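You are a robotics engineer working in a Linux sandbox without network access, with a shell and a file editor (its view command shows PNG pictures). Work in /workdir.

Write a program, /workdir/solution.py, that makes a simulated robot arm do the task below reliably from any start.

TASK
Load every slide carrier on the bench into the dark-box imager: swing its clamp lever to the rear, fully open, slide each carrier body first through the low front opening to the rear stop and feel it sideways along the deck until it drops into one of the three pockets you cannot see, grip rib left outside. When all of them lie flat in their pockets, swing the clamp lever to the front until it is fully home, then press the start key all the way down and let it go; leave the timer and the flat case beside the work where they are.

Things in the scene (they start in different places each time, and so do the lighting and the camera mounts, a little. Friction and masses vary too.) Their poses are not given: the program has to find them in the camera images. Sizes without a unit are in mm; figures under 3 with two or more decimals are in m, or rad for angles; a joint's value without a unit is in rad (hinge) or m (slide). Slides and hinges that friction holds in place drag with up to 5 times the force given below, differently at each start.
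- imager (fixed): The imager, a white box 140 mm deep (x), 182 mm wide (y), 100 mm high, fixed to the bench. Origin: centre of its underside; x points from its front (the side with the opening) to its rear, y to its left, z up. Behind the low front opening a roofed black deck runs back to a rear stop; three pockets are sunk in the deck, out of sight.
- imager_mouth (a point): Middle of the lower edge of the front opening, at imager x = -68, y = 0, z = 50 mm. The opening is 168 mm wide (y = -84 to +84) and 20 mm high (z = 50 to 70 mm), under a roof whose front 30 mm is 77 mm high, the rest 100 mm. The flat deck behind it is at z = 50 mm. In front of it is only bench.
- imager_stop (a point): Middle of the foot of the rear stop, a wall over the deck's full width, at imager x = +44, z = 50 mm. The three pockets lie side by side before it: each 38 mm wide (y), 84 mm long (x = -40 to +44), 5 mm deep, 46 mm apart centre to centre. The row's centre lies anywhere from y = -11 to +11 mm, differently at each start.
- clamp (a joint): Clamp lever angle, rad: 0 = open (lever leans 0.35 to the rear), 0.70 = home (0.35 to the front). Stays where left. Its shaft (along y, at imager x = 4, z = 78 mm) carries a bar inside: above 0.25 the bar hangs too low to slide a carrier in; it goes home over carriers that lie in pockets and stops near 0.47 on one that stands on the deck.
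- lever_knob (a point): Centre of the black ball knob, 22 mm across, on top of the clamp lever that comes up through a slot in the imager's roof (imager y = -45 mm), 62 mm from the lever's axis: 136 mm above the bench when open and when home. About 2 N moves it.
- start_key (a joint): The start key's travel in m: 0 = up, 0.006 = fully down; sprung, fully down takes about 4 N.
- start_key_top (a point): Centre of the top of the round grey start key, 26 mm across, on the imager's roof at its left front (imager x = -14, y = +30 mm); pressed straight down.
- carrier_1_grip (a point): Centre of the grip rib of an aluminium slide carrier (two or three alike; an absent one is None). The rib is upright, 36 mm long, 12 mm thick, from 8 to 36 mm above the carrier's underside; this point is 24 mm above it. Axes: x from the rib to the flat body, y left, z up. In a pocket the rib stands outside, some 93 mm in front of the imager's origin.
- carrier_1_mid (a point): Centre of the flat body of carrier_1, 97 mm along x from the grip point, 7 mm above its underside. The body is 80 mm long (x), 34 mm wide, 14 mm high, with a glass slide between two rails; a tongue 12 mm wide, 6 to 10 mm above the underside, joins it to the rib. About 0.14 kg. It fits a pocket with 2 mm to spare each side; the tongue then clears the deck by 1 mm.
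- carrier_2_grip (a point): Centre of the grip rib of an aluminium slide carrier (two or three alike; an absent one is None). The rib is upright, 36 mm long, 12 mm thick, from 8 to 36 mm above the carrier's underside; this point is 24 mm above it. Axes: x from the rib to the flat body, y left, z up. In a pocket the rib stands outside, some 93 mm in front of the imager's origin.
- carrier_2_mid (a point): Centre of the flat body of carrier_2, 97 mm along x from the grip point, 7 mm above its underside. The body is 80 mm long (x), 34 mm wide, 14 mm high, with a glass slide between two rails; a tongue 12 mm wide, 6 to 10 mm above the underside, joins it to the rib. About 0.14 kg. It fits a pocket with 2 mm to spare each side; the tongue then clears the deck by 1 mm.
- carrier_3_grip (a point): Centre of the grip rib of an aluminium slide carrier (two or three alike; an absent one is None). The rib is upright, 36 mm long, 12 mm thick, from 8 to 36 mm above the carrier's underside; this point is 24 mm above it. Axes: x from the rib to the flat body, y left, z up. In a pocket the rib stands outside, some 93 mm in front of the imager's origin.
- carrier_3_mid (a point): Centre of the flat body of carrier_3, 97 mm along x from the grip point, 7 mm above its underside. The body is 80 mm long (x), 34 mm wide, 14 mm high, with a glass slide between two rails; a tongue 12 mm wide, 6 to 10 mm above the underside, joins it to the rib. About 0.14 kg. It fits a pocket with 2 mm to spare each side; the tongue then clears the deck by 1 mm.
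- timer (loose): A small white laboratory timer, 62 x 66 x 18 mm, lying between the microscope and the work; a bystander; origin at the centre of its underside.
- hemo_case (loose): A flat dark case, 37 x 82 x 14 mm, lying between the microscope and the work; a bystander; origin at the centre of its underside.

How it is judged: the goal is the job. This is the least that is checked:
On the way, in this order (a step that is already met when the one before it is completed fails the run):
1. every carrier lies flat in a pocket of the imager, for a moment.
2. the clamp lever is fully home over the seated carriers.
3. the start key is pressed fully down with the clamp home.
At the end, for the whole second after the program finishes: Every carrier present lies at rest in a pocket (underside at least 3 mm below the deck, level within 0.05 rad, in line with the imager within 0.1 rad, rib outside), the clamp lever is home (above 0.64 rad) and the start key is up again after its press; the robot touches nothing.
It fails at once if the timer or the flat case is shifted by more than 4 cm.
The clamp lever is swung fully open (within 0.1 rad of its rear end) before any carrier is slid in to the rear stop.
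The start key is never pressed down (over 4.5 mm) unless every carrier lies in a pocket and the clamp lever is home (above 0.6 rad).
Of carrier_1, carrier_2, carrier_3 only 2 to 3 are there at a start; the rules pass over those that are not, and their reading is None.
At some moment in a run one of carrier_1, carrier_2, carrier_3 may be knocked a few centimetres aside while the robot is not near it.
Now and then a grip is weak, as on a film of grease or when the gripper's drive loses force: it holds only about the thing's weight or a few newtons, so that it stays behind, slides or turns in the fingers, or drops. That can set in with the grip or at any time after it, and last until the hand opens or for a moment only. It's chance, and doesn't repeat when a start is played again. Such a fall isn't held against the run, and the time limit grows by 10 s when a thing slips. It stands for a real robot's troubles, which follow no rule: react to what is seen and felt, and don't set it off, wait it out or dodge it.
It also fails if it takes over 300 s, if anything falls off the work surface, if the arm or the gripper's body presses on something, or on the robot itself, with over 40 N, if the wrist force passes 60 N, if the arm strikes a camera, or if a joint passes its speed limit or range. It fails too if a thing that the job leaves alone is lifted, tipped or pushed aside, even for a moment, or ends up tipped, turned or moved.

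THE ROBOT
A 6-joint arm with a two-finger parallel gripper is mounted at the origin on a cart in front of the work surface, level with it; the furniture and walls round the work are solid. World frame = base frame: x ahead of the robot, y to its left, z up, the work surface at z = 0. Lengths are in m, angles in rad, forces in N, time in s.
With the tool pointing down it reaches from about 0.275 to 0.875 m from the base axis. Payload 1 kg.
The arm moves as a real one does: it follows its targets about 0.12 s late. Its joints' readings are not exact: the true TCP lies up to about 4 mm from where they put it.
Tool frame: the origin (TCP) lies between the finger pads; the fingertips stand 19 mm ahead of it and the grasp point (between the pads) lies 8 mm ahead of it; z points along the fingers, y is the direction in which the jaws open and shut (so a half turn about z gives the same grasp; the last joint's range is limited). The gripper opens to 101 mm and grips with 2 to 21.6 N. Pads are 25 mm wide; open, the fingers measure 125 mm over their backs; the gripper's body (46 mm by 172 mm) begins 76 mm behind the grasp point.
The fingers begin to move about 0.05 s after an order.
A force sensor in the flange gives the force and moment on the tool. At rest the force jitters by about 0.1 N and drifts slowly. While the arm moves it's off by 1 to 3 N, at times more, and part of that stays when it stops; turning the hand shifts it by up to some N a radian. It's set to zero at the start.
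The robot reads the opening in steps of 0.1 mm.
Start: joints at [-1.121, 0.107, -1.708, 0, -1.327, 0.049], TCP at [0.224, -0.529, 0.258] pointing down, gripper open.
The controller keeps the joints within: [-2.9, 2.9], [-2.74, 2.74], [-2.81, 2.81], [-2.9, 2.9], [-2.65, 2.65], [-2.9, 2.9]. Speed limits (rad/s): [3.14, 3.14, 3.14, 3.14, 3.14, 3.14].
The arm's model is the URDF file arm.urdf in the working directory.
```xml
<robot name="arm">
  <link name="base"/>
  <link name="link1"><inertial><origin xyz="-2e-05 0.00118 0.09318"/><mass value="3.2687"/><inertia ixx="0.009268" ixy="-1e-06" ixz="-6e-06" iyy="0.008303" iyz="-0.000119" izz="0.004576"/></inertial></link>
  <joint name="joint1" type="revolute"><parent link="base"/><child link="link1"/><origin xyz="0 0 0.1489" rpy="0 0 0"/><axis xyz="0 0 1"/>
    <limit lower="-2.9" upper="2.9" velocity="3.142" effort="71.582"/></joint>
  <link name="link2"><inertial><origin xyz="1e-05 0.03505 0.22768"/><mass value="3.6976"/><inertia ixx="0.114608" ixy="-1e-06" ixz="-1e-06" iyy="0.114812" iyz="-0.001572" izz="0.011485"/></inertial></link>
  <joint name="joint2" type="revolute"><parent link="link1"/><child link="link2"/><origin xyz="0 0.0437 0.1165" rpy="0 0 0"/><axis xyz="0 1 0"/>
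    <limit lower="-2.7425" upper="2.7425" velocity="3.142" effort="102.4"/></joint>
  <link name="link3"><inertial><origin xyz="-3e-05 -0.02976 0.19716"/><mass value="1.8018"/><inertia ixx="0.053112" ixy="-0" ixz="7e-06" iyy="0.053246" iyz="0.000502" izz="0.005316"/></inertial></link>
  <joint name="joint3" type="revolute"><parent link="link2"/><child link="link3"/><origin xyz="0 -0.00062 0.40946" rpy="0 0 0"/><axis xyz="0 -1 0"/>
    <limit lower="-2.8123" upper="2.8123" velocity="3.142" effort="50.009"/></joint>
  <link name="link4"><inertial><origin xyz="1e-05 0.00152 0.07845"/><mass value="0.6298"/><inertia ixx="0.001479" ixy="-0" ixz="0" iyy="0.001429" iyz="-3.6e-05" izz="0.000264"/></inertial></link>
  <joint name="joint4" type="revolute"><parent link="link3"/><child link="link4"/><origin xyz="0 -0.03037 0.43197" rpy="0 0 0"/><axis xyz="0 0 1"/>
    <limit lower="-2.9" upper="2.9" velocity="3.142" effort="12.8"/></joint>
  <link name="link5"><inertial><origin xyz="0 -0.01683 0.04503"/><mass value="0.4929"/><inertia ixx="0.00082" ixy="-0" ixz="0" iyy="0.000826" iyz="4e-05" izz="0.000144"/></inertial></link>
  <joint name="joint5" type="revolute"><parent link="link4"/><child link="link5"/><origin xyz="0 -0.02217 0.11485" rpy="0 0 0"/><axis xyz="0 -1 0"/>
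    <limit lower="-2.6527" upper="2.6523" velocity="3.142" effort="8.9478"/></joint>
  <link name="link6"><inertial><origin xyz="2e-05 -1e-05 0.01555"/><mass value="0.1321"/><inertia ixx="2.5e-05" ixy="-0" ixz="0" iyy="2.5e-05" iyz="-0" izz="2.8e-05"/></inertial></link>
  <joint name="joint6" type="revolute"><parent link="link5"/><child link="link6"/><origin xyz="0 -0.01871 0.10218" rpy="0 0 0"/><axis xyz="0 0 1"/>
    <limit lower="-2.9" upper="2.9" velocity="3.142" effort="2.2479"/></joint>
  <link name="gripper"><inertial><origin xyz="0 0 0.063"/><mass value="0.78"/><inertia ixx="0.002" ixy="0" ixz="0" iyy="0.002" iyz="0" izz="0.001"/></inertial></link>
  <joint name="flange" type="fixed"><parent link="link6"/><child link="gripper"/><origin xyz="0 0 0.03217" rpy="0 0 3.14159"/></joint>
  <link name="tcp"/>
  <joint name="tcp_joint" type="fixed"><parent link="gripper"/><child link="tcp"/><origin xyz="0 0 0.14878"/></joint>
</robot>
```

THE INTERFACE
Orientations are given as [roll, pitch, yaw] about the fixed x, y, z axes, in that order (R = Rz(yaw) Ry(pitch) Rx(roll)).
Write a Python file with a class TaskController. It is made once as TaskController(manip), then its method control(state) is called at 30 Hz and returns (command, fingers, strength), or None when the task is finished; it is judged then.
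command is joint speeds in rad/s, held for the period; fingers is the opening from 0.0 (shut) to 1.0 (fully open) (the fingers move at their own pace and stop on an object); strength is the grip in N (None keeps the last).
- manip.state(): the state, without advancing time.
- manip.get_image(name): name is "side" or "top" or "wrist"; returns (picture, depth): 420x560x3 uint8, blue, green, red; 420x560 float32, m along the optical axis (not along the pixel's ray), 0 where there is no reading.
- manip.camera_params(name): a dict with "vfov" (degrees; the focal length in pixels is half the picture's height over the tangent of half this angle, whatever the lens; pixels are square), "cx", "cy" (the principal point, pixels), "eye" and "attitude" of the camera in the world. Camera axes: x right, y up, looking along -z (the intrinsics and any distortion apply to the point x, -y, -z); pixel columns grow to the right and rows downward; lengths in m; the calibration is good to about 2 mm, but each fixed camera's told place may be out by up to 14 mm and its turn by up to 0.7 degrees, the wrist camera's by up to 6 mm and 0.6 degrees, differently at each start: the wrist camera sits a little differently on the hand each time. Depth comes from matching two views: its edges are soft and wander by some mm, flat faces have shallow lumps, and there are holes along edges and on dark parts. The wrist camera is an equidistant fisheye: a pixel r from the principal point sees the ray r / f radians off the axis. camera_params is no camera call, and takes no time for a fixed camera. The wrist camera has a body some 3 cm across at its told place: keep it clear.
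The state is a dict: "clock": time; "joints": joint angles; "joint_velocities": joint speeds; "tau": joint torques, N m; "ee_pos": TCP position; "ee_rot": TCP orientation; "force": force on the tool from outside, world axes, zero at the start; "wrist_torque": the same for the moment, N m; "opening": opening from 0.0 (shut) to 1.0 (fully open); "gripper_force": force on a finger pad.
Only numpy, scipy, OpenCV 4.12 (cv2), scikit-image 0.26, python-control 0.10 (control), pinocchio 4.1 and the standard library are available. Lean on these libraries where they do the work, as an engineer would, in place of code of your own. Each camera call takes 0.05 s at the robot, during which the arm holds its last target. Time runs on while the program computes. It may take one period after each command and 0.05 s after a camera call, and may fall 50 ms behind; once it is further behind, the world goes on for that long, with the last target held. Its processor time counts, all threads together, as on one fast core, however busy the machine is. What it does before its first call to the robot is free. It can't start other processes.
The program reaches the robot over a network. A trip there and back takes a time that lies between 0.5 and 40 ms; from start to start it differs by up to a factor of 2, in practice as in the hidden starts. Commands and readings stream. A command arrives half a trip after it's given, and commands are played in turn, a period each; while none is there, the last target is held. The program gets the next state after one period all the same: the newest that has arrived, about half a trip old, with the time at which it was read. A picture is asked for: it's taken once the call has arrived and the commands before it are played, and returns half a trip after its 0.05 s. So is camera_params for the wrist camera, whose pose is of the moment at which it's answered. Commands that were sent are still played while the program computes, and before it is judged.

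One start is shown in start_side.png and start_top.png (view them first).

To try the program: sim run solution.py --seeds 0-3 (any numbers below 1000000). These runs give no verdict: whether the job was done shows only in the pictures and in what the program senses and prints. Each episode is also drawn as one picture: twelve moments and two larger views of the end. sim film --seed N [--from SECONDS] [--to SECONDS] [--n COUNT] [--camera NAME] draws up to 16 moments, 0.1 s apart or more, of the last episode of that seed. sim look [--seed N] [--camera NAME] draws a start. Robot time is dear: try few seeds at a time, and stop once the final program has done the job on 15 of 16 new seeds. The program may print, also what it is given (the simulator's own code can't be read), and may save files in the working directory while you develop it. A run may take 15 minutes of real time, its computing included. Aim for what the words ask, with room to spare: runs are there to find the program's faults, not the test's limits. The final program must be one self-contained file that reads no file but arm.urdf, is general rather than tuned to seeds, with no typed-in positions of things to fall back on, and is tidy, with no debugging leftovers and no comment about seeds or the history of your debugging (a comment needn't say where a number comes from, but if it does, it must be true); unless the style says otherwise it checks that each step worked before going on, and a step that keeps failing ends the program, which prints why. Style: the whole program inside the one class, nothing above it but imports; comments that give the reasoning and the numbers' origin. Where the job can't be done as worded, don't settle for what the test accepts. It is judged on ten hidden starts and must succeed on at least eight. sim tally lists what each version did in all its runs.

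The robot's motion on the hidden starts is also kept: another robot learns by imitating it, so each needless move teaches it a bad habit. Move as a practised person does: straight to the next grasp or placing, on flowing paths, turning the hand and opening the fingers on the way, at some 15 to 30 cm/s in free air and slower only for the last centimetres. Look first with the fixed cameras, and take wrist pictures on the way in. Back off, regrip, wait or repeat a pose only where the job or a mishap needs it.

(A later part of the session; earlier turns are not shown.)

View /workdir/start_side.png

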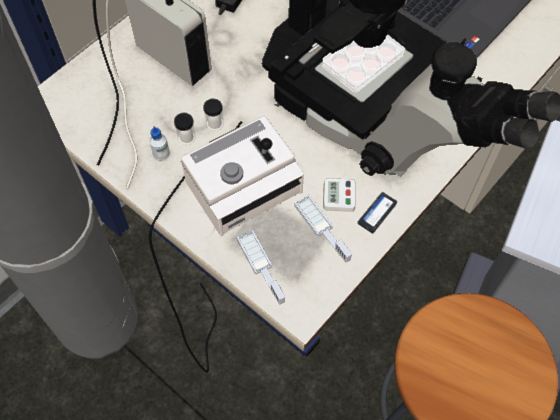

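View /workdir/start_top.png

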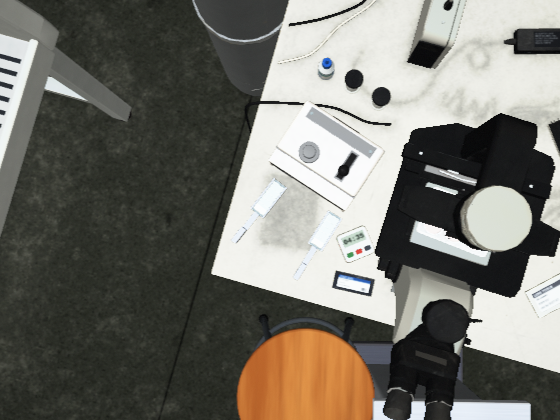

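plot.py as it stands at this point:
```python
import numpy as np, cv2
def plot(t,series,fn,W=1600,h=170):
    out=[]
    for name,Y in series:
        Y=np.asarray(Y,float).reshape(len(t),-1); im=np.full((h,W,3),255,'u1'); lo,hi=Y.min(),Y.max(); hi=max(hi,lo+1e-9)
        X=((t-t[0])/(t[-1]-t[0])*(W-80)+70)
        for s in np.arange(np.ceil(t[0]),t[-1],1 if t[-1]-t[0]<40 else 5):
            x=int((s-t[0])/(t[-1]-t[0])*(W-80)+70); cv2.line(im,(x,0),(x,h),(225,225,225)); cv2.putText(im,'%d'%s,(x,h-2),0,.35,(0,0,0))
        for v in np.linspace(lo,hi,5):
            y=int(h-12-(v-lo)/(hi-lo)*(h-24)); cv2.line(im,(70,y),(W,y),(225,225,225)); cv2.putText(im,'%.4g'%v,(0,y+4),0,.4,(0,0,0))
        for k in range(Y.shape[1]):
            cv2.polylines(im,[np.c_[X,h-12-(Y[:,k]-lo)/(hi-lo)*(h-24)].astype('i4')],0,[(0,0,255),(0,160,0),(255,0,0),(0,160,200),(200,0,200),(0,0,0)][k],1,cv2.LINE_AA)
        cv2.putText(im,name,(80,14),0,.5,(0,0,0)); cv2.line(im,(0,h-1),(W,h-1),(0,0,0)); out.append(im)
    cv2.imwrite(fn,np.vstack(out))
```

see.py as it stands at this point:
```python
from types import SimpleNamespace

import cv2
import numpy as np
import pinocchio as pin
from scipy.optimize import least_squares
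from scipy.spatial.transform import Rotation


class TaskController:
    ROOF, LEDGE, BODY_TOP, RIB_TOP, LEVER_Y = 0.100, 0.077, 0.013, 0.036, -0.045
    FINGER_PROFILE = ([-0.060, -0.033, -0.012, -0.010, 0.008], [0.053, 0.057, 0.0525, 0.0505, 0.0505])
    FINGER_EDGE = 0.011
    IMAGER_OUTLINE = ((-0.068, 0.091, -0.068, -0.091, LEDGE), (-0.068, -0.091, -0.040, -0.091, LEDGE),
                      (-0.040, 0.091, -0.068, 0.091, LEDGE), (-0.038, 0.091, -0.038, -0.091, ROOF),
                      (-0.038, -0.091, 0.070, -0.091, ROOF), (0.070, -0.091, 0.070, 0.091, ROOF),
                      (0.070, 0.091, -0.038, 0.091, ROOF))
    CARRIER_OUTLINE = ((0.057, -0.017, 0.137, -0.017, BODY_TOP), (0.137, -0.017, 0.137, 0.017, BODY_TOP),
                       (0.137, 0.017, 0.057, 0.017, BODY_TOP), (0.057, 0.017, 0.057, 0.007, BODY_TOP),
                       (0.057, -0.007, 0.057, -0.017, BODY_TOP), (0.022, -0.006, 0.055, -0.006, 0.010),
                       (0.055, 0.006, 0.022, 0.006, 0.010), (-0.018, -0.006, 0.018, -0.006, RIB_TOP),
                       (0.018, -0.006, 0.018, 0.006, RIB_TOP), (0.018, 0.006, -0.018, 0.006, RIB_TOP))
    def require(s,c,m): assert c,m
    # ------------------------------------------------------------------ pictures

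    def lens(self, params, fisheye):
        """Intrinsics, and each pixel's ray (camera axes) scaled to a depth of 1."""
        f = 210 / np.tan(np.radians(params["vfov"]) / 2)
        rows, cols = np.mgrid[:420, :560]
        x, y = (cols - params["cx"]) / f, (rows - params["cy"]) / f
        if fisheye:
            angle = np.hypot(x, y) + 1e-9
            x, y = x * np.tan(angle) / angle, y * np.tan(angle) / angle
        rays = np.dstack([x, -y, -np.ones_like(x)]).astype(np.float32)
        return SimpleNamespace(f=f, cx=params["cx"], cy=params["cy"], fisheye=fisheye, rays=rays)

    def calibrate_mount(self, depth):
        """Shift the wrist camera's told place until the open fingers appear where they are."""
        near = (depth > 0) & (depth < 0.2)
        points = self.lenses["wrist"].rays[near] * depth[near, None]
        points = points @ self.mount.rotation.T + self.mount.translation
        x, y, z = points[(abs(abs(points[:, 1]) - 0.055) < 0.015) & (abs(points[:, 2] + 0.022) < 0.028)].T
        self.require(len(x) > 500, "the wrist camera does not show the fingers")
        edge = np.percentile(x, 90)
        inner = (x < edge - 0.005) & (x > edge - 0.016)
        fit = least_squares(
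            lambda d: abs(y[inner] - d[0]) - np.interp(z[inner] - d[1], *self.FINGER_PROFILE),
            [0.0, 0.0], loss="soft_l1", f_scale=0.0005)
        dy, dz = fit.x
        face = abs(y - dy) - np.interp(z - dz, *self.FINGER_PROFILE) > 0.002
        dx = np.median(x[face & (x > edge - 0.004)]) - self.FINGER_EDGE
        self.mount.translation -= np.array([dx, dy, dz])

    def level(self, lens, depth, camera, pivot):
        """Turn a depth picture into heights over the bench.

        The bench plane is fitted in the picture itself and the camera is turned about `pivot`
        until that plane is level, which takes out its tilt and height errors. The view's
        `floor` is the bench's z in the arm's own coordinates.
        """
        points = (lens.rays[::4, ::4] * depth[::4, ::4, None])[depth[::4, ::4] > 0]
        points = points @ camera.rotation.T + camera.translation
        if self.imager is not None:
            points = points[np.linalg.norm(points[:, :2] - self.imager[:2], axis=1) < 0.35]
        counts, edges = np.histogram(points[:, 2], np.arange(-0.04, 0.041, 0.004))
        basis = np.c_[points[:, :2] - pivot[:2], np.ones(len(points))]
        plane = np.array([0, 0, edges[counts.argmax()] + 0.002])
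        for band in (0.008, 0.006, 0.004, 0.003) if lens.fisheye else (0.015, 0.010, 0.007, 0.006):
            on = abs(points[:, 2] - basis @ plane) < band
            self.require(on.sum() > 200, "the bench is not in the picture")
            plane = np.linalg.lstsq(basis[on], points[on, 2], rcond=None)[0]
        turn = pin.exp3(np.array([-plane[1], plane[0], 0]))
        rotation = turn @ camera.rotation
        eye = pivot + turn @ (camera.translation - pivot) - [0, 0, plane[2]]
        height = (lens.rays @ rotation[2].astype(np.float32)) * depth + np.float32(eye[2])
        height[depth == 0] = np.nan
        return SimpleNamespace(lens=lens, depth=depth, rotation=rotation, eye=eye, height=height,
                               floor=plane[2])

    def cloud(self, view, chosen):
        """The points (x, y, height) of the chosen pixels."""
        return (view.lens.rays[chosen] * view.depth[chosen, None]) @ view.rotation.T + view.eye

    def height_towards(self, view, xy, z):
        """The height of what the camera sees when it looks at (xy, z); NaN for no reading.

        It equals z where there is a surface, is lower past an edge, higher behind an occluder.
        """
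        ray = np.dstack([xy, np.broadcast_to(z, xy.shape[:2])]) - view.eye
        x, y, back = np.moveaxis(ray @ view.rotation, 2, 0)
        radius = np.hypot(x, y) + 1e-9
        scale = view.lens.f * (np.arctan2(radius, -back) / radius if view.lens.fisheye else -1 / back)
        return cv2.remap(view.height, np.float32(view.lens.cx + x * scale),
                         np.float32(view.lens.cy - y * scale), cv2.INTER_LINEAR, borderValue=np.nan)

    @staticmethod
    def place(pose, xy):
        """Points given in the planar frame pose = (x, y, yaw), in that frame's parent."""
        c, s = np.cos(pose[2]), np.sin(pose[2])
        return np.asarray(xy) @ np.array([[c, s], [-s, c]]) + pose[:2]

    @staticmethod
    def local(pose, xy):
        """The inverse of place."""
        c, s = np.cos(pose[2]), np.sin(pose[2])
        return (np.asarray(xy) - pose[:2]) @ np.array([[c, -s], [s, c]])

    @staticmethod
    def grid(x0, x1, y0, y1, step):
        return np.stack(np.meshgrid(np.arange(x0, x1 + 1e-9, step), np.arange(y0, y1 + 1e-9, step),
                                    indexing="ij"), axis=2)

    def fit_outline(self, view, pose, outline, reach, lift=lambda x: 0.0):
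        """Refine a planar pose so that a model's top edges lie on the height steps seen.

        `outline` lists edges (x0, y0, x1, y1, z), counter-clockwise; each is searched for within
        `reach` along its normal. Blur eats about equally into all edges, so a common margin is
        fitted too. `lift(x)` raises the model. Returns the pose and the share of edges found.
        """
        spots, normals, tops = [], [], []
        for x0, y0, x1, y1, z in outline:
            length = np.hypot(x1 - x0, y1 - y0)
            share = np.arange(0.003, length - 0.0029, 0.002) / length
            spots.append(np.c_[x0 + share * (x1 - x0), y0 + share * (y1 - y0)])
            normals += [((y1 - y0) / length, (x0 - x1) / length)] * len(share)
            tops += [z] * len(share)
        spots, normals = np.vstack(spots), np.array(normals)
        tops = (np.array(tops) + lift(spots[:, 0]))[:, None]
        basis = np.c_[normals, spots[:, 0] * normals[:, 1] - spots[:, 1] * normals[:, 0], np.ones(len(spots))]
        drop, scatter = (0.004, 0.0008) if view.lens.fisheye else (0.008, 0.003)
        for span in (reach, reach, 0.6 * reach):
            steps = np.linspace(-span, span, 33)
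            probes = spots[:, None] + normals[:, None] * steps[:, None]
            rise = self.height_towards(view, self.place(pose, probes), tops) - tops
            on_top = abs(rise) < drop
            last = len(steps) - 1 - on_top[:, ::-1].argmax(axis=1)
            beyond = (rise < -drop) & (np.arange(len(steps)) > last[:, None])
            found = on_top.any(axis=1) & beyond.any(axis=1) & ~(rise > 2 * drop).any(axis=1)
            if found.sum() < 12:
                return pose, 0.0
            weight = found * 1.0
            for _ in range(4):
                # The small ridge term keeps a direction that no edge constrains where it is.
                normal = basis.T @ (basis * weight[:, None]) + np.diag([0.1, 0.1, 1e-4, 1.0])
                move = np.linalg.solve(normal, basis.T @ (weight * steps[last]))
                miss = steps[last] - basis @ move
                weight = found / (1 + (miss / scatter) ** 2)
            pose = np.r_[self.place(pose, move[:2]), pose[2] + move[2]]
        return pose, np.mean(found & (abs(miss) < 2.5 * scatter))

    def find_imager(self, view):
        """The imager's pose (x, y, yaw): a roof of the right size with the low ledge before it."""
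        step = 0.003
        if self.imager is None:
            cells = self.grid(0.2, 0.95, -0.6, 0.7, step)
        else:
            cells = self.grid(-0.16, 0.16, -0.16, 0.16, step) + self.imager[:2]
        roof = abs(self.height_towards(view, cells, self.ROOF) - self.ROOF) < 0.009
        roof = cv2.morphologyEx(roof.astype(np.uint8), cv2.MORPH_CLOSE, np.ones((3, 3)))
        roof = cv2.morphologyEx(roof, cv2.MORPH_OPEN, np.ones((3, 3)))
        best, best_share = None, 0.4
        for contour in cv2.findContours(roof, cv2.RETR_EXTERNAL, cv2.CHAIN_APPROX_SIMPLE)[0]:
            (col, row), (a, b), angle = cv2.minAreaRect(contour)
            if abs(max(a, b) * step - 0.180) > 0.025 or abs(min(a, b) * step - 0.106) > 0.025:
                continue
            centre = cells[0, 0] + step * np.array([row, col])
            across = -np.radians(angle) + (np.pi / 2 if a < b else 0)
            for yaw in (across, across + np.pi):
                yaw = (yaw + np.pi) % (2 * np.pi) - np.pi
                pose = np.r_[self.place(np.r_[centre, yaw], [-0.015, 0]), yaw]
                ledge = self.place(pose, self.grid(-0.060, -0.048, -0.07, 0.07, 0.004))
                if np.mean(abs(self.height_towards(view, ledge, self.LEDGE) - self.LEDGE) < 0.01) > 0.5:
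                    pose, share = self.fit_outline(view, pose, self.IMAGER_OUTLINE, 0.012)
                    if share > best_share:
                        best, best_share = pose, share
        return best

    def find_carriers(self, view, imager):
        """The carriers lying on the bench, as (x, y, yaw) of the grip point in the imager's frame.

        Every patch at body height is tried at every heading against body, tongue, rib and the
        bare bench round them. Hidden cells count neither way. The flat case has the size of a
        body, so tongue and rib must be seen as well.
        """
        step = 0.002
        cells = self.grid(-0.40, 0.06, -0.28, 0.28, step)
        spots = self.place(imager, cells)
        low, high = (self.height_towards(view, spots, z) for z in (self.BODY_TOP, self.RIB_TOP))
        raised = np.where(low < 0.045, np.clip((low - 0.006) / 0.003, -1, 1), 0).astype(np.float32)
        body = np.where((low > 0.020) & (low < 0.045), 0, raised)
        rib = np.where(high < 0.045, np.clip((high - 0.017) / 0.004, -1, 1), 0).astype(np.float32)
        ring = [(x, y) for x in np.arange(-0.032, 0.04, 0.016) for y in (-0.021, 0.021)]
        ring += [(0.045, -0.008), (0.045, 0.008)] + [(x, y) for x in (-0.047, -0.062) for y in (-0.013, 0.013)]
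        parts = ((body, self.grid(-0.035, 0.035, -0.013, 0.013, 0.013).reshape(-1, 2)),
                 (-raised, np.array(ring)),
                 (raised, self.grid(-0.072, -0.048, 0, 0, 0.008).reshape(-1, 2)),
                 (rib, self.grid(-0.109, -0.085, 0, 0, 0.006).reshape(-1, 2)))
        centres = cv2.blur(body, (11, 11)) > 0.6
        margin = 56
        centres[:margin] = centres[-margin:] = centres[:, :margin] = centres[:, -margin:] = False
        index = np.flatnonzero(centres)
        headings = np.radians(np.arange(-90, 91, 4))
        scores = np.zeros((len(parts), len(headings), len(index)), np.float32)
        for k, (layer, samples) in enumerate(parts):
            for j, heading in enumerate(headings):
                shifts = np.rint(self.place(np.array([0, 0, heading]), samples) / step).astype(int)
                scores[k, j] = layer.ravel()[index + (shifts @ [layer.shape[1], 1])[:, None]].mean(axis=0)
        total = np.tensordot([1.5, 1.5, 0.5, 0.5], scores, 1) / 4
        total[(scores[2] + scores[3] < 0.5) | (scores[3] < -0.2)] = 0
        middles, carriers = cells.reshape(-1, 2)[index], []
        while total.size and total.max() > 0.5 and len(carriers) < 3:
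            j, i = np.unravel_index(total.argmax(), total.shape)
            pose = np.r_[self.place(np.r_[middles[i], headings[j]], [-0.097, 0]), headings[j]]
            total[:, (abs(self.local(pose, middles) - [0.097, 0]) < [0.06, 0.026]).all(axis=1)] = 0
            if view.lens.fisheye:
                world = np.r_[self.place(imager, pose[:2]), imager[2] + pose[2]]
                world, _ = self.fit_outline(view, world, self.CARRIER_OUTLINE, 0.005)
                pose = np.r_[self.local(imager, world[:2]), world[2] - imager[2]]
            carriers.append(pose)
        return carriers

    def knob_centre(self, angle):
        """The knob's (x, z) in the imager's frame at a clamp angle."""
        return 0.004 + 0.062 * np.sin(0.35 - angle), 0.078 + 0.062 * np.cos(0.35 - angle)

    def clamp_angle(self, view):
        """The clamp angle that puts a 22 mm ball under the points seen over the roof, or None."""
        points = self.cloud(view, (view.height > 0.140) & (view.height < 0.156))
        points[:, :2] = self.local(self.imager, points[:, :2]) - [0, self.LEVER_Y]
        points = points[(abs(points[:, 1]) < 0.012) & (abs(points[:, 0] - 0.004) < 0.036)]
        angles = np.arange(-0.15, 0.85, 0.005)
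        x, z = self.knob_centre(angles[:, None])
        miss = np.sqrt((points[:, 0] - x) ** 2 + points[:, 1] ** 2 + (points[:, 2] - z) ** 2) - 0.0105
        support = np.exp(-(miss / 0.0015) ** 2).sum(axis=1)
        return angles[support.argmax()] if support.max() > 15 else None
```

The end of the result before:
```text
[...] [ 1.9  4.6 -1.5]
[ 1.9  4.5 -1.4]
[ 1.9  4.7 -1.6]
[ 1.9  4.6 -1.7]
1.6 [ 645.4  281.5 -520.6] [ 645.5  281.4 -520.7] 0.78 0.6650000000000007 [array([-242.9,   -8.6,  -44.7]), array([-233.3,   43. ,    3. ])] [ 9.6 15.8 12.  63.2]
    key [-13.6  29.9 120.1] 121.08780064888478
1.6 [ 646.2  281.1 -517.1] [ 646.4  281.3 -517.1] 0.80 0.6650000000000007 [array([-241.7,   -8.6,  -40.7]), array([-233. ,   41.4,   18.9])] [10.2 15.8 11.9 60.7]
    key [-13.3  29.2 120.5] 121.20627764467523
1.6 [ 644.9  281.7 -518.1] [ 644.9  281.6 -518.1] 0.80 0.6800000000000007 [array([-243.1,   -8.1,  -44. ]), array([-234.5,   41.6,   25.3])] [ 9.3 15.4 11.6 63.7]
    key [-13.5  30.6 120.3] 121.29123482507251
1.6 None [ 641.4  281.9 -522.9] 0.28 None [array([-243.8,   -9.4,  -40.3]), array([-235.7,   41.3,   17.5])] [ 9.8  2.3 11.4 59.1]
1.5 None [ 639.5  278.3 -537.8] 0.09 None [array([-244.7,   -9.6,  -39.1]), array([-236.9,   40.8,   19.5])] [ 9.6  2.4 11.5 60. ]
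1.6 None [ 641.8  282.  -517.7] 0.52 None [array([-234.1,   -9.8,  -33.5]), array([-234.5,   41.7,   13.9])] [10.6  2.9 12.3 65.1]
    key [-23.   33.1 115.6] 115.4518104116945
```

```bash
cd /workdir; cat > t2.py <<'E'
exec(open('t1.py').read().split('for fn in')[0])
rows=[]
for fn in sorted(glob.glob('data/e1_*')):
    log,pics=pickle.load(open(fn,'rb'));c=TaskController();c.imager=fixed(c,pics[0]['im'],pics[0]['p'])
    c.lenses={'wrist':c.lens(pics[2]['p'],True)}
    c.mount=SE([.0755,.0075,-.1281],[2.852,.0012,1.5699]);c.calibrate_mount(pics[3]['im'][1]);r=[];r2=[]
    for k in (5,6,9):
        p=pics[k];T=SE(p['a']['ee_pos'],p['a']['ee_rot'])
        v=c.level(c.lenses['wrist'],p['im'][1],T*c.mount,T.translation)
        if k==5:I=c.find_imager(v)
        g=c.place(I,c.grid(-.09,.09,-.11,.11,.0004))
        A=np.zeros(g.shape[:2]+(3,),'u1')
        zz=np.where(np.arange(g.shape[0])<(.09-.045)/.0004,.077,.1)[:,None]
        h=c.height_towards(v,g,zz)-zz;A=cv2.applyColorMap(np.nan_to_num(np.clip(h/.02*255+180,0,255)).astype('u1'),cv2.COLORMAP_TURBO)
        v.height=p['im'][0].astype('f4').mean(2);B=cv2.cvtColor(np.nan_to_num(c.height_towards(v,g,zz)).astype('u1'),cv2.COLOR_GRAY2BGR)
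        for x0,y0,x1,y1,z in c.IMAGER_OUTLINE:
          for Q in (A,B): cv2.line(Q,(int((y0+.11)/.0004),int((x0+.09)/.0004)),(int((y1+.11)/.0004),int((x1+.09)/.0004)),(255,0,255))
        r.append(A);r2.append(B)
    rows+=[np.hstack(r),np.hstack(r2)]
cv2.imwrite('a.png',np.vstack(rows))
E
python3 t2.py
```

View /workdir/a.png

```text
 fixed [ 661.2  263.4 -626.3] [array([-220.5,  -11.9, -104.7]), array([-232.5,   56.1, -104.7])] 0.140 0.021
 fixed [ 643.   294.1 -524.8] [array([-238.5,   -9.9, -104.7]), array([-232.9,   34.6,   34.9])] 0.037 0.025
```

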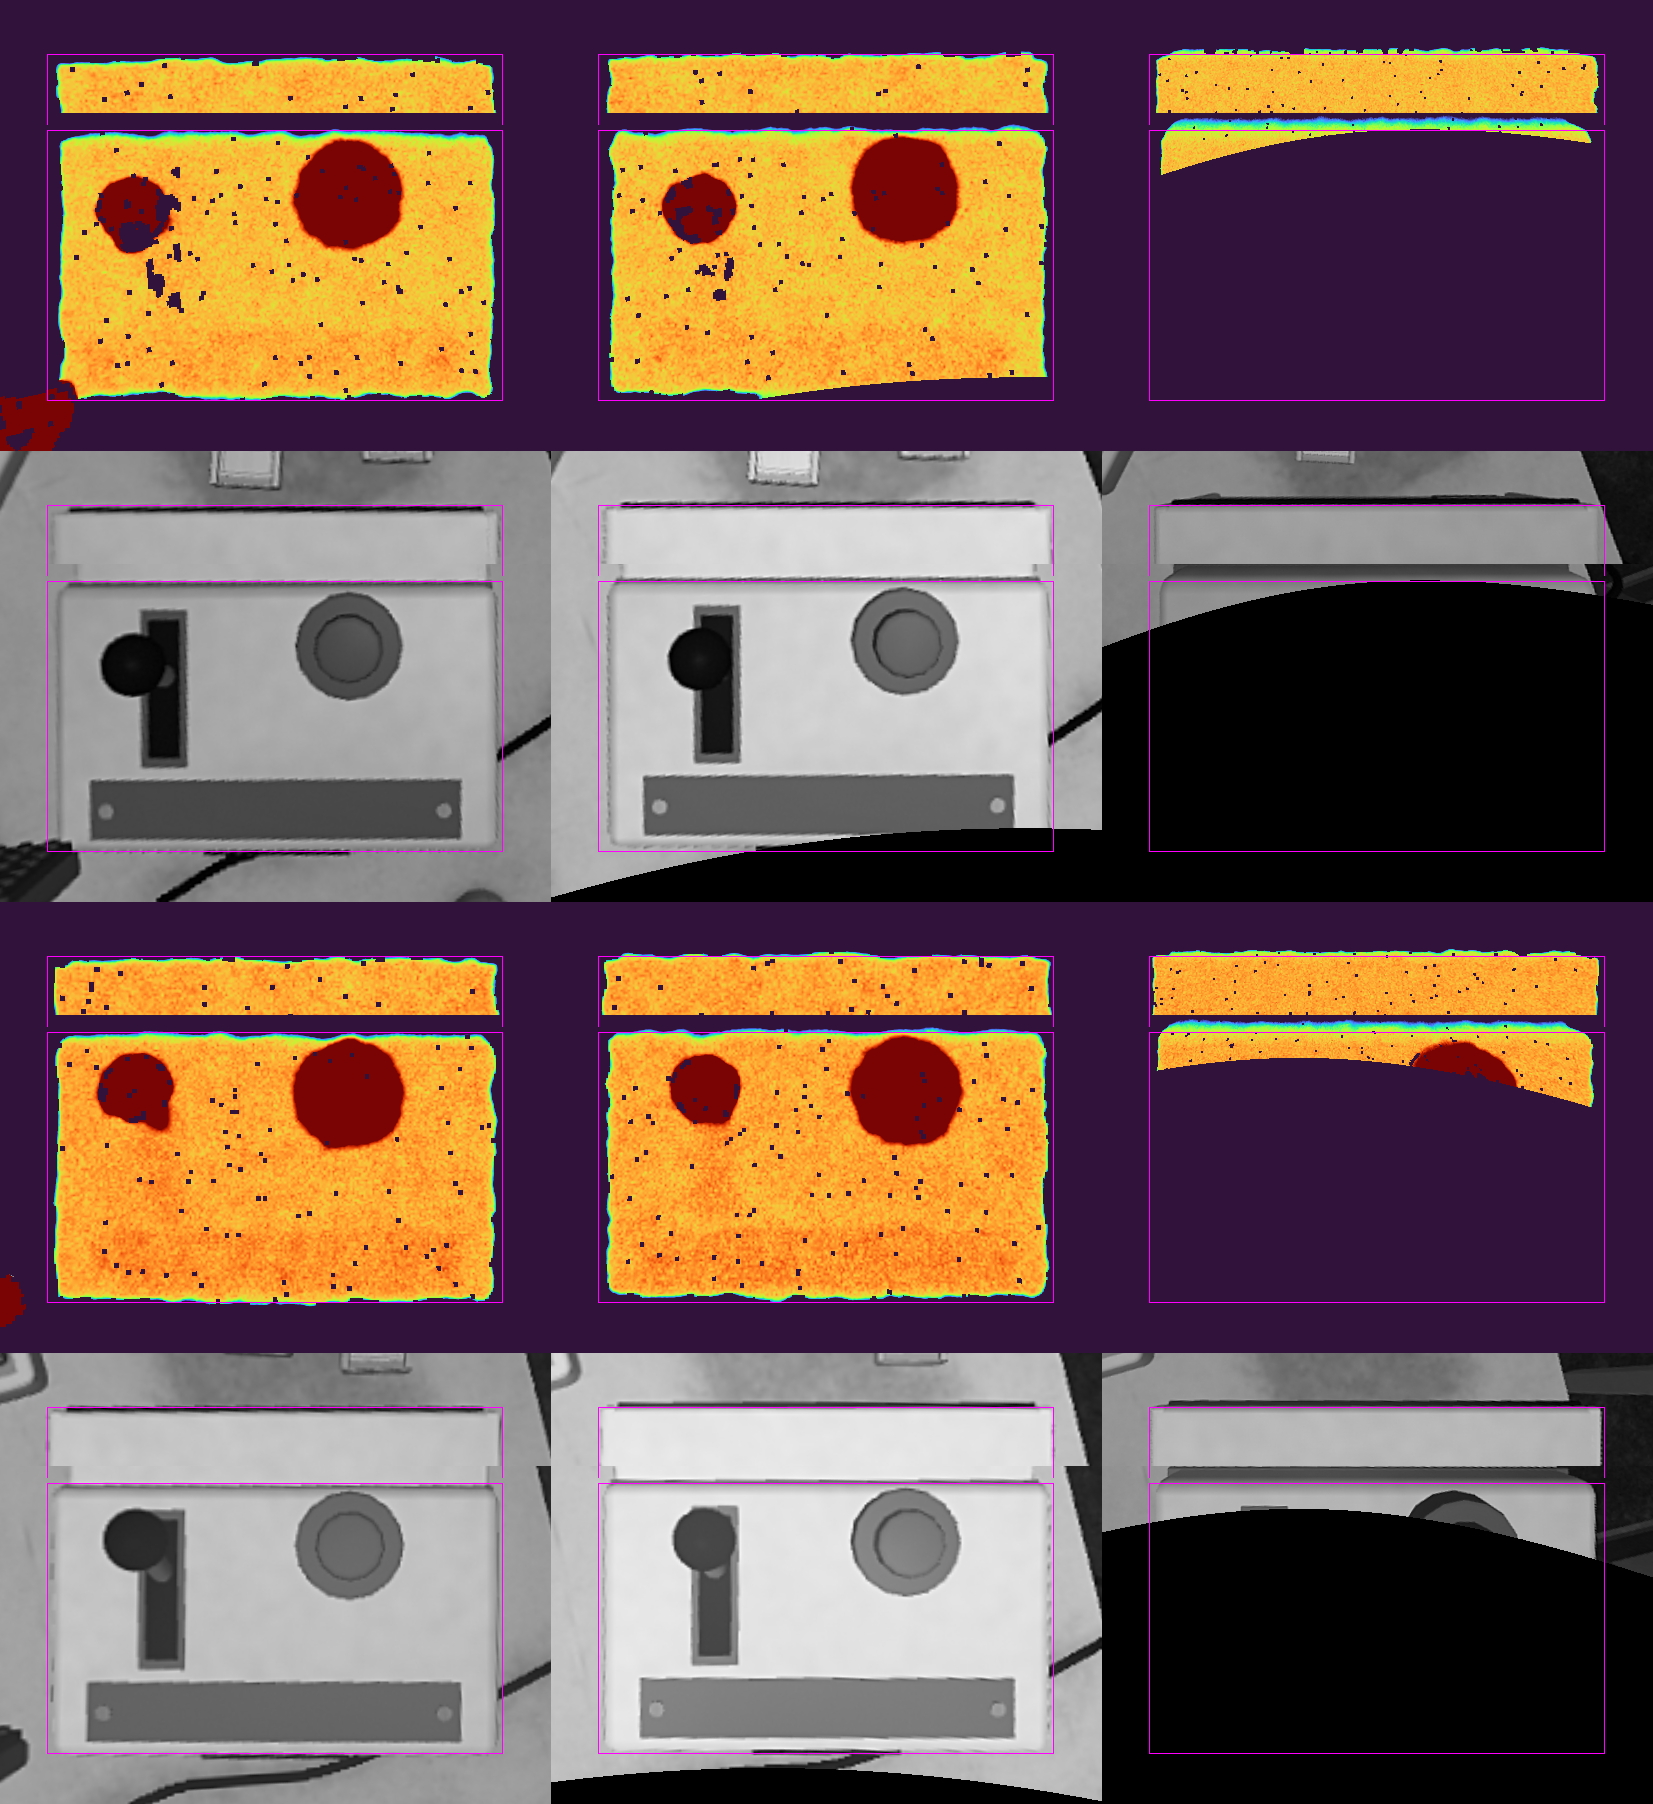

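```bash
cd /workdir; python3 - <<'E'
s=open('p_const.txt').read()
s=s.replace('''(-0.038, 0.091, -0.038, -0.091, ROOF),
                      (-0.038, -0.091, 0.070, -0.091, ROOF), (0.070, -0.091, 0.070, 0.091, ROOF),
                      (0.070, 0.091, -0.038, 0.091, ROOF))''','''(-0.038, 0.089, -0.038, -0.089, ROOF),
                      (-0.038, -0.089, 0.070, -0.089, ROOF), (0.070, -0.089, 0.070, 0.089, ROOF),
                      (0.070, 0.089, -0.038, 0.089, ROOF))''').replace("    def require(s,c,m): assert c,m\n","    DT = 1 / 30\n    START_JOINTS = (-1.121, 0.107, -1.708, 0.0, -1.327, 0.049)\n    FIRM = 21.6\n    LEAN = -0.35\n")
open('p_const.txt','w').write(s)
E
cat > p_move.txt <<'E'

    def __init__(self, manip):
        cv2.setNumThreads(1)
        self.manip = manip
        self.model = pin.buildModelFromUrdf("arm.urdf")
        self.data = self.model.createData()
        self.tcp = self.model.getFrameId("tcp")
        self.target = np.array(self.START_JOINTS)
        start = self.tool_pose(self.target)
        roll, pitch, yaw = pin.rpy.matrixToRpy(start.rotation)
        self.goal = np.r_[start.translation, yaw, pitch, roll % (2 * np.pi) - np.pi]
        self.strokes = []
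        self.time = 0.0
        self.fingers = 1.0
        self.history = []
        self.state = None
        self.lenses = {}
        self.mount = None
        self.imager = None
        self.floor = 0.0
        self.bias = np.zeros(6)
        self.job = self.run()

    def control(self, state):
        self.note(state)
        try:
            next(self.job)
        except StopIteration:
            return None
        except RuntimeError as reason:
            print("Stopped:", reason)
            return None
        self.time += self.DT
        speeds = (self.solve_joints(self.setpoint()) - self.target) / self.DT
        speeds /= max(1.0, abs(speeds).max() / 2.2)
        self.target = self.target + speeds * self.DT
        return speeds, self.fingers, self.FIRM

    @staticmethod
    def require(condition, reason):
        if not condition:
            raise RuntimeError(reason)

    def note(self, state):
        self.state = state
        self.history = self.history[-29:] + [state]

    def tool_pose(self, joints):
        pin.framesForwardKinematics(self.model, self.data, joints)
        return self.data.oMf[self.tcp].copy()

    def solve_joints(self, pose):
        rotation = pin.rpy.rpyToMatrix(pose[5] + np.pi, pose[4], pose[3])
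        joints = self.target.copy()
        for _ in range(3):
            now = self.tool_pose(joints)
            error = np.r_[pose[:3] - now.translation, pin.log3(rotation @ now.rotation.T)]
            jacobian = pin.computeFrameJacobian(self.model, self.data, joints, self.tcp, pin.LOCAL_WORLD_ALIGNED)
            joints += np.linalg.solve(jacobian, error)
        return joints

    def to_world(self, x, y, z, yaw=0.0, pitch=0.0, roll=0.0):
        return np.r_[self.place(self.imager, [x, y]), z + self.floor, yaw + self.imager[2], pitch, roll]

    def to_imager(self, pose):
        return np.r_[self.local(self.imager, pose[:2]), pose[2] - self.floor, pose[3] - self.imager[2], pose[4:]]

    def hand(self):
        roll, pitch, yaw = self.state["ee_rot"]
        return self.to_imager(np.r_[self.state["ee_pos"], yaw, pitch, roll % (2 * np.pi) - np.pi])

    def aim(self):
        return self.to_imager(self.goal)

    def stroke(self, goal, speed, ramp):
        change = goal - self.goal
        duration = max(np.linalg.norm(change[:3]) / speed, abs(change[3:]).max() / 1.0, ramp)
        self.strokes.append((self.time, duration, ramp, change))
        self.goal = goal

    def move(self, pose, speed=0.25, ramp=0.3):
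        self.stroke(self.to_world(*pose), speed, ramp)

    def shift(self, change, speed=0.25, ramp=0.3):
        self.move(self.aim() + np.r_[change, np.zeros(6 - len(change))], speed, ramp)

    def setpoint(self):
        def run_up(t, ramp):
            u = np.clip(t, 0, ramp)
            return u / 2 - ramp / (2 * np.pi) * np.sin(np.pi * u / ramp) + max(t - ramp, 0)

        self.strokes = [s for s in self.strokes if self.time < s[0] + s[1] + s[2]]
        pose = self.goal.copy()
        for start, duration, ramp, change in self.strokes:
            t = self.time - start
            pose -= change * (1 - (run_up(t, ramp) - run_up(t - duration, ramp)) / duration)
        return pose

    def follow(self, lead=0.0, stop=lambda: False):
        end = max([start + duration + ramp for start, duration, ramp, _ in self.strokes], default=self.time)
        while self.time < end - lead:
            if stop():
                self.goal, self.strokes = self.setpoint(), []
                return True
            yield
        return False

    def pause(self, seconds):
        for _ in range(round(seconds / self.DT)):
            yield

    def wrench(self, samples=2):
        mean = np.mean([np.r_[s["force"], s["wrist_torque"]] for s in self.history[-samples:]], axis=0)
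        return (mean - self.bias).reshape(2, 3).dot(pin.rpy.rpyToMatrix(0, 0, self.imager[2])).ravel()

    def tare(self, samples=6):
        self.bias = np.mean([np.r_[s["force"], s["wrist_torque"]] for s in self.history[-samples:]], axis=0)

    def look(self):
        self.note(self.manip.state())
        depth = self.manip.get_image("wrist")[1]
        self.note(self.manip.state())
        clocks = [s["clock"] for s in self.history]
        joints = [np.interp(clocks[-1] - 0.05, clocks, q) for q in np.transpose([s["joints"] for s in self.history])]
        tool = self.tool_pose(np.array(joints))
        view = self.level(self.lenses["wrist"], depth, tool * self.mount, tool.translation)
        view.tool = tool
        return view

    def survey(self):
        params = self.manip.camera_params("wrist")
        told = pin.SE3(pin.rpy.rpyToMatrix(np.array(params["attitude"])), np.array(params["eye"]))
        self.mount = self.tool_pose(np.array(self.manip.state()["joints"])).actInv(told)
        self.lenses["wrist"] = self.lens(params, fisheye=True)
        self.calibrate_mount(self.manip.get_image("wrist")[1])
        obstacles = []
        for name in ("top", "side"):
            params = self.manip.camera_params(name)
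            camera = pin.SE3(pin.rpy.rpyToMatrix(np.array(params["attitude"])), np.array(params["eye"]))
            view = self.level(self.lens(params, fisheye=False), self.manip.get_image(name)[1], camera, camera.translation)
            obstacles.append(self.cloud(view, (view.height > 0.13) & (view.height < 0.7))[::5])
            if self.imager is None:
                self.imager = self.find_imager(view)
        self.require(self.imager is not None, "neither fixed camera shows the imager")
        return np.vstack(obstacles)

    def fly_over(self, obstacles, end):
        start = self.goal
        shares = np.linspace(0, 1, 41)[1:-1]
        track = start[:2] + shares[:, None] * (end[:2] - start[:2])
        apart = np.linalg.norm(obstacles[None, :, :2] - track[:, None], axis=2)
        needed = np.where(apart < 0.07, obstacles[:, 2] + 0.07, np.where(apart < 0.12, obstacles[:, 2] - 0.02, 0))
        needed = needed.max(axis=1, initial=0)
        top = max(needed.max(), start[2], end[2]) + 0.001
        climb = (top - start[2]) / max(((needed - start[2]) / shares).max(), 2 * (top - start[2]))
        sink = (top - end[2]) / max(((needed - end[2]) / (1 - shares)).max(), 2 * (top - end[2]))
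        for share in (climb, 1 - sink):
            via = start + share * (end - start)
            via[2] = top
            self.stroke(via, 0.3, 0.5)
            yield from self.follow(lead=0.5)
        self.stroke(end, 0.28, 0.5)

E
cat > p_exp.txt <<'E'

    def held(self, view):
        grip = np.r_[view.tool.translation[:2], pin.rpy.matrixToRpy(view.tool.rotation)[2]]
        z = view.tool.translation[2] - view.floor
        points = self.cloud(view, (view.height > z - 0.045) & (view.height < z + 0.002))
        points[:, :2] = self.local(grip, points[:, :2])
        points = points[(abs(points[:, 1]) < 0.010) & (points[:, 0] > 0.064) & (points[:, 0] < 0.128)]
        basis = np.c_[np.ones(len(points)), points[:, 0]-0.095, points[:, 1]]
        plane = np.linalg.lstsq(basis, points[:, 2], rcond=None)[0]
        pose, share = self.fit_outline(view, grip, self.CARRIER_OUTLINE[:7], 0.005, lambda x: plane[0]-0.013+plane[1]*(x-0.095))
        print('held', len(points), 'xmax', points[:,0].max(), 'z',z, 'under', plane[0]-.013, 'slope', plane[1:], 'sd',np.std(points[:,2]-basis@plane), self.local(grip, pose[:2]), pose[2]-grip[2], share,'floor',view.floor)
        return plane, z

    def run(self):
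        obstacles = self.survey()
        yield from self.fly_over(obstacles, self.to_world(-0.10, 0.0, 0.28))
        yield from self.follow(lead=0.3)
        self.tag='look1'
        view = self.look()
        I = self.find_imager(view); print(self.imager, I); self.imager=I; self.floor = view.floor
        angle = self.clamp_angle(view); print('angle', angle, 'floor', self.floor)
        self.fingers = 0
        self.move([self.knob_centre(angle)[0]-0.035, -0.043, 0.144, 0, 0, self.LEAN], 0.2)
        yield
        carriers = self.find_carriers(view, self.imager); print(carriers)
        yield from self.follow(lead=0.1)
        self.tare(); self.tag='push'
        self.move([0.0253-0.022-0.006, -0.043, 0.144, 0, 0, self.LEAN], 0.07, 0.2)
        yield from self.follow(lead=0.2)
        self.shift([0.012], 0.012, 0.2)
        hit = yield from self.follow(stop=lambda: self.wrench()[0] < -13)
        print('lever', hit, self.hand(), self.wrench())
        yield from self.pause(0.3)
        print('lever', hit, self.hand(), self.wrench())
        self.move([-0.06, -0.03, 0.15], 0.2)
        yield from self.follow(lead=0.3)
        view = self.look(); print('angle', self.clamp_angle(view), self.fit_outline(view, self.imager, self.IMAGER_OUTLINE, .008))
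        c = min(carriers, key=lambda c: abs(c[1]))
        self.fingers = 0.3
        self.move([c[0]+0.01, c[1], 0.09, c[2]])
        yield from self.follow(lead=0.3)
        view = self.look(); carriers = self.find_carriers(view, self.imager); print(carriers, view.floor)
        yield from self.follow(lead=-0.3)
        view = self.look(); carriers = self.find_carriers(view, self.imager); print(carriers, view.floor)
        self.floor = view.floor
        c = min(carriers, key=lambda k: abs(k[1]-c[1]))
        self.move([c[0]+0.002, c[1], 0.028, c[2]], 0.12); self.tag='grasp'
        yield from self.follow(lead=0)
        self.tare()
        self.fingers = 0
        yield from self.pause(0.6)
        self.held(self.look())
        print('grip', self.state['opening']*101, self.state['gripper_force'], self.wrench())
        self.shift([0,0,0.053], 0.12); self.tag='lift'
        yield from self.follow(lead=0.2)
        self.move([-0.222, -0.014, 0.081], 0.15)
        yield from self.follow(lead=0)
        self.held(self.look()); print(self.wrench(5))
        yield from self.pause(1.5)
        plane, z = self.held(self.look()); print(self.wrench(5))
        pitch = plane[1]
        self.shift([0, 0, 0.053-(plane[0]-0.013)+0.095*pitch, 0, pitch])
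        yield from self.follow(lead=-0.2)
        self.held(self.look())
        self.tare(); self.tag='insert'
        self.shift([0.123], 0.1)
        hit = yield from self.follow(lead=0.3, stop=lambda: self.wrench()[0] < -5)
        print('ins', hit, self.hand())
        if hit: return
        self.shift([0.016], 0.015, 0.3)
        hit = yield from self.follow(stop=lambda: self.wrench()[0] < -3)
        print('stop', hit, self.hand())
        x = self.hand()[0]; a = self.aim(); a[0] = x - 0.0025; a[2] += 0.0018; a[4] += 0.015
        self.move(a, 0.02, 0.2)
        yield from self.follow(lead=-0.4)
        self.tare(); self.tag='down'
        self.shift([0,0,-0.006], 0.004, 0.1)
        hit = yield from self.follow(stop=lambda: self.wrench()[2] > 2.5 or abs(self.wrench()[4]) > 0.15)
        print('down', hit, self.hand(), self.wrench())
        yield from self.pause(1)
        self.tag='sweep'
        self.shift([0,0.03], 0.008, 0.1)
        hit = yield from self.follow(stop=lambda: abs(self.wrench()[1]) > 3.5)
        print('sweep', hit, self.hand(), self.wrench())
        yield from self.pause(0.5)
        self.shift([0,-0.003,0], 0.008, 0.1)
        yield from self.follow(lead=-0.3)
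        self.tag='down2'
        self.shift([0,0,-0.008], 0.005, 0.1)
        hit = yield from self.follow(stop=lambda: self.wrench()[2] > 4)
        print('down', hit, self.hand(), self.wrench())
        yield from self.pause(0.5)
        self.fingers = 0.3
        yield from self.pause(0.4)
        self.shift([-0.07,0,0.03],0.15)
        yield from self.follow()
        view = self.look()
        P=self.cloud(view,(view.height>.075)&(view.height<.095));P[:,:2]=self.local(self.imager,P[:,:2]);P=P[(P[:,0]<-.08)&(P[:,0]>-.12)&(abs(P[:,1])<.08)]
        print('rib',np.median(P,0))
E
cat > p_dev.txt <<'E'


import pickle, time as _time
np.set_printoptions(precision=4, suppress=True, linewidth=170)
_Base = TaskController
class TaskController(_Base):
    def __init__(self, manip):
        self.log = []; self.views = []; self.tag = ''
        super().__init__(manip)
    def look(self):
        v = super().look()
        self.views.append(dict(depth=v.depth, rotation=v.rotation, eye=v.eye, floor=v.floor, tool=v.tool.homogeneous, clock=self.state['clock'], imager=self.imager, hist=self.history[-4:], mount=self.mount.homogeneous))
        return v
    def control(self, state):
        try:
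            out = super().control(state)
        except Exception:
            import traceback; print(traceback.format_exc()); out = None
        if self.imager is not None:
            self.log.append(dict(state, tag=self.tag, hand=self.hand(), ref=self.to_imager(self.setpoint()), w=self.wrench(1), t=self.time))
        if out is None:
            fn = 'data/r_%d.pkl' % (_time.time() * 1000 % 1e8); pickle.dump((self.log, self.views), open(fn, 'wb')); print(fn)
        return out
E
cat p_head.txt p_const.txt p_move.txt p_see.txt p_exp.txt p_dev.txt > e2.py; sim run e2.py --seeds 0-2
cat > pl.py <<'E'
import pickle,glob,sys
from plot import *
log,views=pickle.load(open(sys.argv[1],'rb'))
G=lambda k:np.array([l[k] for l in log])
t=G('clock');k=(t>float(sys.argv[2]))&(t<float(sys.argv[3]))
H,R,W=G('hand')[k],G('ref')[k],G('w')[k]
plot(t[k],[('x',np.c_[H[:,0],R[:,0]]*1e3),('y',np.c_[H[:,1],R[:,1]]*1e3),('z',np.c_[H[:,2],R[:,2]]*1e3),('F',W[:,:3]),('M',W[:,3:]),('open',G('opening')[k].clip(0,.14)*101),('gf',G('gripper_force')[k]),('speed',np.linalg.norm(np.gradient(G('ee_pos'),t+np.arange(len(t))*1e-6,axis=0),axis=1)[k])],sys.argv[4] if len(sys.argv)>4 else 'a.png',h=160)
E
```

```text
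seed 0: ran (27.57 s, 0.08 s of it while the program computed)
  peaks (forces smoothed over 0.04 s; joint_speed as a share of its limit): {'wrist_N': 12.27, 'joint_speed': 0.38}
  printed:
    [ 0.662   0.2634 -0.6376] [ 0.6484  0.2657 -0.6297]
    angle 0.5950000000000006 floor 0.0037278366101145843
    [array([-0.234 ,  0.0547, -0.0229]), array([-0.2213, -0.0134, -0.0526])]
    lever False [ 0.0034 -0.0414  0.1472  0.0011  0.0085 -0.3511] [-7.8585  0.3677  4.9145 -0.2404  1.2189 -0.438 ]
    lever False [ 0.0036 -0.0414  0.1472  0.0011  0.0086 -0.3511] [-7.2464 -0.0312  4.5462 -0.2587  1.2043 -0.4396]
    angle 0.005000000000000143 (array([ 0.6513,  0.2648, -0.6289]), np.float64(0.7800511508951407))
    [array([-0.2221, -0.0139, -0.06  ]), array([-0.2352,  0.0535, -0.0169])] 0.002152780410699643
    [array([-0.2231, -0.0143, -0.0616]), array([-0.2366,  0.0523, -0.0091])] 0.0019522794711502665
    held 6237 xmax 0.12799767958099872 z 0.028730812450013878 under -0.0033105011867235 slope [0.003  0.0049] sd 0.00121955659406304 [-0.0006  0.0005] 0.0003746917805730332 0.848 floor 0.0014814659308853583
    grip 11.94875918205281 21.56560331583023 [-0.1413 -0.2131  0.4753 -0.0215  0.0154  0.008 ]
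    held 6243 xmax 0.127998786163833 z 0.08096430088554574 under 0.04872720142841351 slope [0.0018 0.0043] sd 0.0011988955928502298 [-0.0007  0.0005] 2.8403559432121916e-05 0.848 floor 0.0019209451922257475
    [ 0.0751 -0.6341 -1.918  -0.0326  0.1367  0.0003]
    held 6257 xmax 0.1279819779533012 z 0.08139663370428356 under 0.049202639986045064 slope [0.0049 0.007 ] sd 0.001222133693503165 [-0.0007  0.0005] -0.000374525732360631 0.848 floor 0.0018653743025704593
    [-0.2588 -0.6182 -1.5246 -0.0271  0.1501  0.0072]
    held 6233 xmax 0.1279862865206141 z 0.08558088206868598 under 0.0529131876413035 slope [-0.0026  0.0101] sd 0.0012204496661094404 [-0.0007  0.0005] 0.0003696654266489574 0.848 floor 0.0018989996225950547
    ins False [-0.1248 -0.0143  0.0848 -0.0001  0.0056 -0.001 ]
    stop True [-0.0915 -0.0141  0.085  -0.0007  0.0086 -0.0015]
    down True [-0.0937 -0.0123  0.0874  0.0008  0.0181  0.004 ] [-0.5472  0.1553  2.6576 -0.0101  0.0333 -0.0046]
    sweep False [-0.0942  0.0132  0.0842 -0.0085  0.0218 -0.0065] [-1.393  -3.7171  5.7509 -0.7956 -0.1017 -0.4437]
    down True [-0.0941  0.0128  0.0844 -0.0011  0.0202 -0.001 ] [-0.3376 -4.1176  4.5231 -0.9629 -0.1154 -0.5435]
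    rib [-0.096   0.0141  0.0823]
    data/r_19109716.pkl
seed 1: ran (27.81 s)
  peaks (forces smoothed over 0.04 s; joint_speed as a share of its limit): {'wrist_N': 13.02, 'joint_speed': 0.31}
  printed:
    [ 0.6408  0.2929 -0.516 ] [ 0.6452  0.2814 -0.5214]
    angle 0.6750000000000007 floor 0.0016667329682596784
    [array([-0.2437, -0.0076, -0.0457]), array([-0.2345,  0.0422,  0.0133])]
    lever False [ 0.0045 -0.0403  0.1477  0.0015  0.0058 -0.3482] [-6.3306  0.9677  4.9938 -0.1086  1.0772 -0.386 ]
    lever False [ 0.0045 -0.0403  0.1477  0.0016  0.0062 -0.3483] [-6.4533  0.6301  4.9839 -0.1131  1.1096 -0.3978]
    angle -0.004999999999999866 (array([ 0.6479,  0.2812, -0.5167]), np.float64(0.7774936061381074))
    [array([-0.2451, -0.0092, -0.0352]), array([-0.2379,  0.0425,  0.0054])] 0.0008092637104679918
    [array([-0.2447, -0.0095, -0.0411]), array([-0.2356,  0.0408,  0.0152])] 0.0014818985160613876
    held 5932 xmax 0.12799330006550588 z 0.028442043430062847 under -0.003276578373920166 slope [0.0036 0.0048] sd 0.0012297447724641897 [-0.0002  0.0004] -0.0007065909668489967 0.848 floor 0.0015134448287032482
    grip 11.94875918205281 21.55212163925171 [-0.2233  0.1561 -0.0942 -0.028  -0.0045 -0.0006]
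    held 5925 xmax 0.12799688967365408 z 0.08115288924806774 under 0.049252859418837114 slope [-0.0001  0.0024] sd 0.001164369572645826 [-0.0003  0.0003] 0.00043073813301386377 0.848 floor 0.0014787852847742934
    [-0.1016  0.115  -1.7439 -0.01    0.102   0.0002]
    held 5923 xmax 0.12799952333679396 z 0.08132793527609315 under 0.04944431386925983 slope [-0.001   0.0013] sd 0.0011666257739731479 [-0.0001  0.0003] 0.0008705011296813447 0.848 floor 0.0015001385805987631
    [-0.604   0.2159 -1.3389 -0.0064  0.1266 -0.0001]
    held 5937 xmax 0.12799817570366767 z 0.08476398690979808 under 0.052978480204581416 slope [0.0025 0.0068] sd 0.0011922229779966198 [-0.0002  0.0004] -0.00016086983977958713 0.848 floor 0.0014906536684072755
    ins False [-0.1245 -0.0139  0.0844  0.     -0.001  -0.0003]
    stop True [-0.092  -0.0139  0.0847  0.0006  0.0034 -0.0015]
    down True [-0.0944 -0.0126  0.0854  0.0012  0.0126  0.0032] [-1.2246 -1.2449  2.5235 -0.1579  0.1127 -0.0419]
    sweep False [-0.0944  0.0158  0.0834  0.0001  0.0138  0.0004] [-0.571  -0.6418  4.7122 -0.0435 -0.0574 -0.0193]
    down True [-0.0944  0.0133  0.0835  0.      0.0137  0.0004] [-0.9593  0.0387  4.3275 -0.0373 -0.0537 -0.0102]
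    rib [-0.0957  0.0121  0.085 ]
    data/r_19109584.pkl
seed 2: ran (27.71 s)
  peaks (forces smoothed over 0.04 s; joint_speed as a share of its limit): {'wrist_N': 8.42, 'joint_speed': 0.3}
  printed:
    [ 0.6445  0.2666 -0.6236] [ 0.6387  0.2652 -0.6261]
    angle 0.6200000000000007 floor 0.0004310794494039078
    [array([-0.2394, -0.0058, -0.0667]), array([-0.2446,  0.0559, -0.0436]), array([-0.2162, -0.0778,  0.0158])]
    lever False [ 0.0041 -0.0418  0.1434  0.0015  0.0087 -0.3505] [-7.8057  4.1021  1.9202  0.6502  1.2658 -0.4008]
    lever False [ 0.0041 -0.0418  0.1434  0.0018  0.0089 -0.3506] [-7.9214  4.0313  1.6304  0.6385  1.2832 -0.4107]
    angle 0.02500000000000016 (array([ 0.6406,  0.2665, -0.6253]), np.float64(0.7647058823529411))
    [array([-0.2394, -0.0075, -0.0628]), array([-0.2186, -0.0795,  0.0204]), array([-0.2457,  0.0559, -0.0631])] 0.0009696451049528874
    [array([-0.2401, -0.0084, -0.065 ]), array([-0.2468,  0.0537, -0.0514]), array([-0.2198, -0.0798,  0.0163])] 0.0009591738838354722
    held 5932 xmax 0.1279889679631188 z 0.028198989595692277 under -0.0033395010067463864 slope [0.0001 0.003 ] sd 0.0011597469123793543 [-0.0006 -0.    ] -0.001874980198805054 0.864 floor 0.0011649545617112326
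    grip 11.94875918205281 21.58641815185547 [ 0.1409 -0.1258 -0.0096 -0.0129  0.0044  0.0022]
    held 5925 xmax 0.12796507374779056 z 0.08103834681282014 under 0.049461405051123834 slope [-0.0012  0.0047] sd 0.0011633939329260207 [-0.0006  0.0002] -0.004219942142892452 0.872 floor 0.0010328308566387924
    [ 0.3707  0.1747 -1.2102 -0.0113  0.1033 -0.0016]
    held 5945 xmax 0.12799491516744904 z 0.08121426283534781 under 0.04962196885285605 slope [0.0014 0.0054] sd 0.0011771625609489158 [-0.0006 -0.    ] -0.002298709108712327 0.872 floor 0.001043831855149882
    [ 0.1469 -0.0652 -1.5951  0.0026  0.1212 -0.0032]
    held 5931 xmax 0.12799742152542007 z 0.08456500114244353 under 0.05282953583026401 slope [-0.0031  0.0062] sd 0.0011656118686667668 [-0.0008  0.0001] -0.0036199023960514776 0.872 floor 0.0010240688013053974
    ins False [-0.1246 -0.0139  0.0845  0.      0.0015 -0.0002]
    stop True [-0.0917 -0.0139  0.0847  0.0005  0.0053 -0.0012]
    down True [-0.0941 -0.0126  0.0854  0.0009  0.0153  0.0031] [-1.2845 -0.524   2.7202 -0.1359  0.0765 -0.027 ]
    sweep False [-0.0941  0.0158  0.0834 -0.      0.0164  0.0004] [-1.0965 -0.8041  4.6325 -0.0352 -0.0688 -0.0111]
    down True [-0.0942  0.0133  0.0836  0.0001  0.0162  0.0004] [-0.4599 -0.2561  4.7316 -0.0401 -0.063  -0.0055]
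    rib [-0.096   0.0117  0.0834]
    data/r_19111319.pkl
seed 0 drawn, picture: /workdir/pics/film_11_0.png
seed 1 drawn, picture: /workdir/pics/film_11_1.png
seed 2 drawn, picture: /workdir/pics/film_11_2.png
3 run
```

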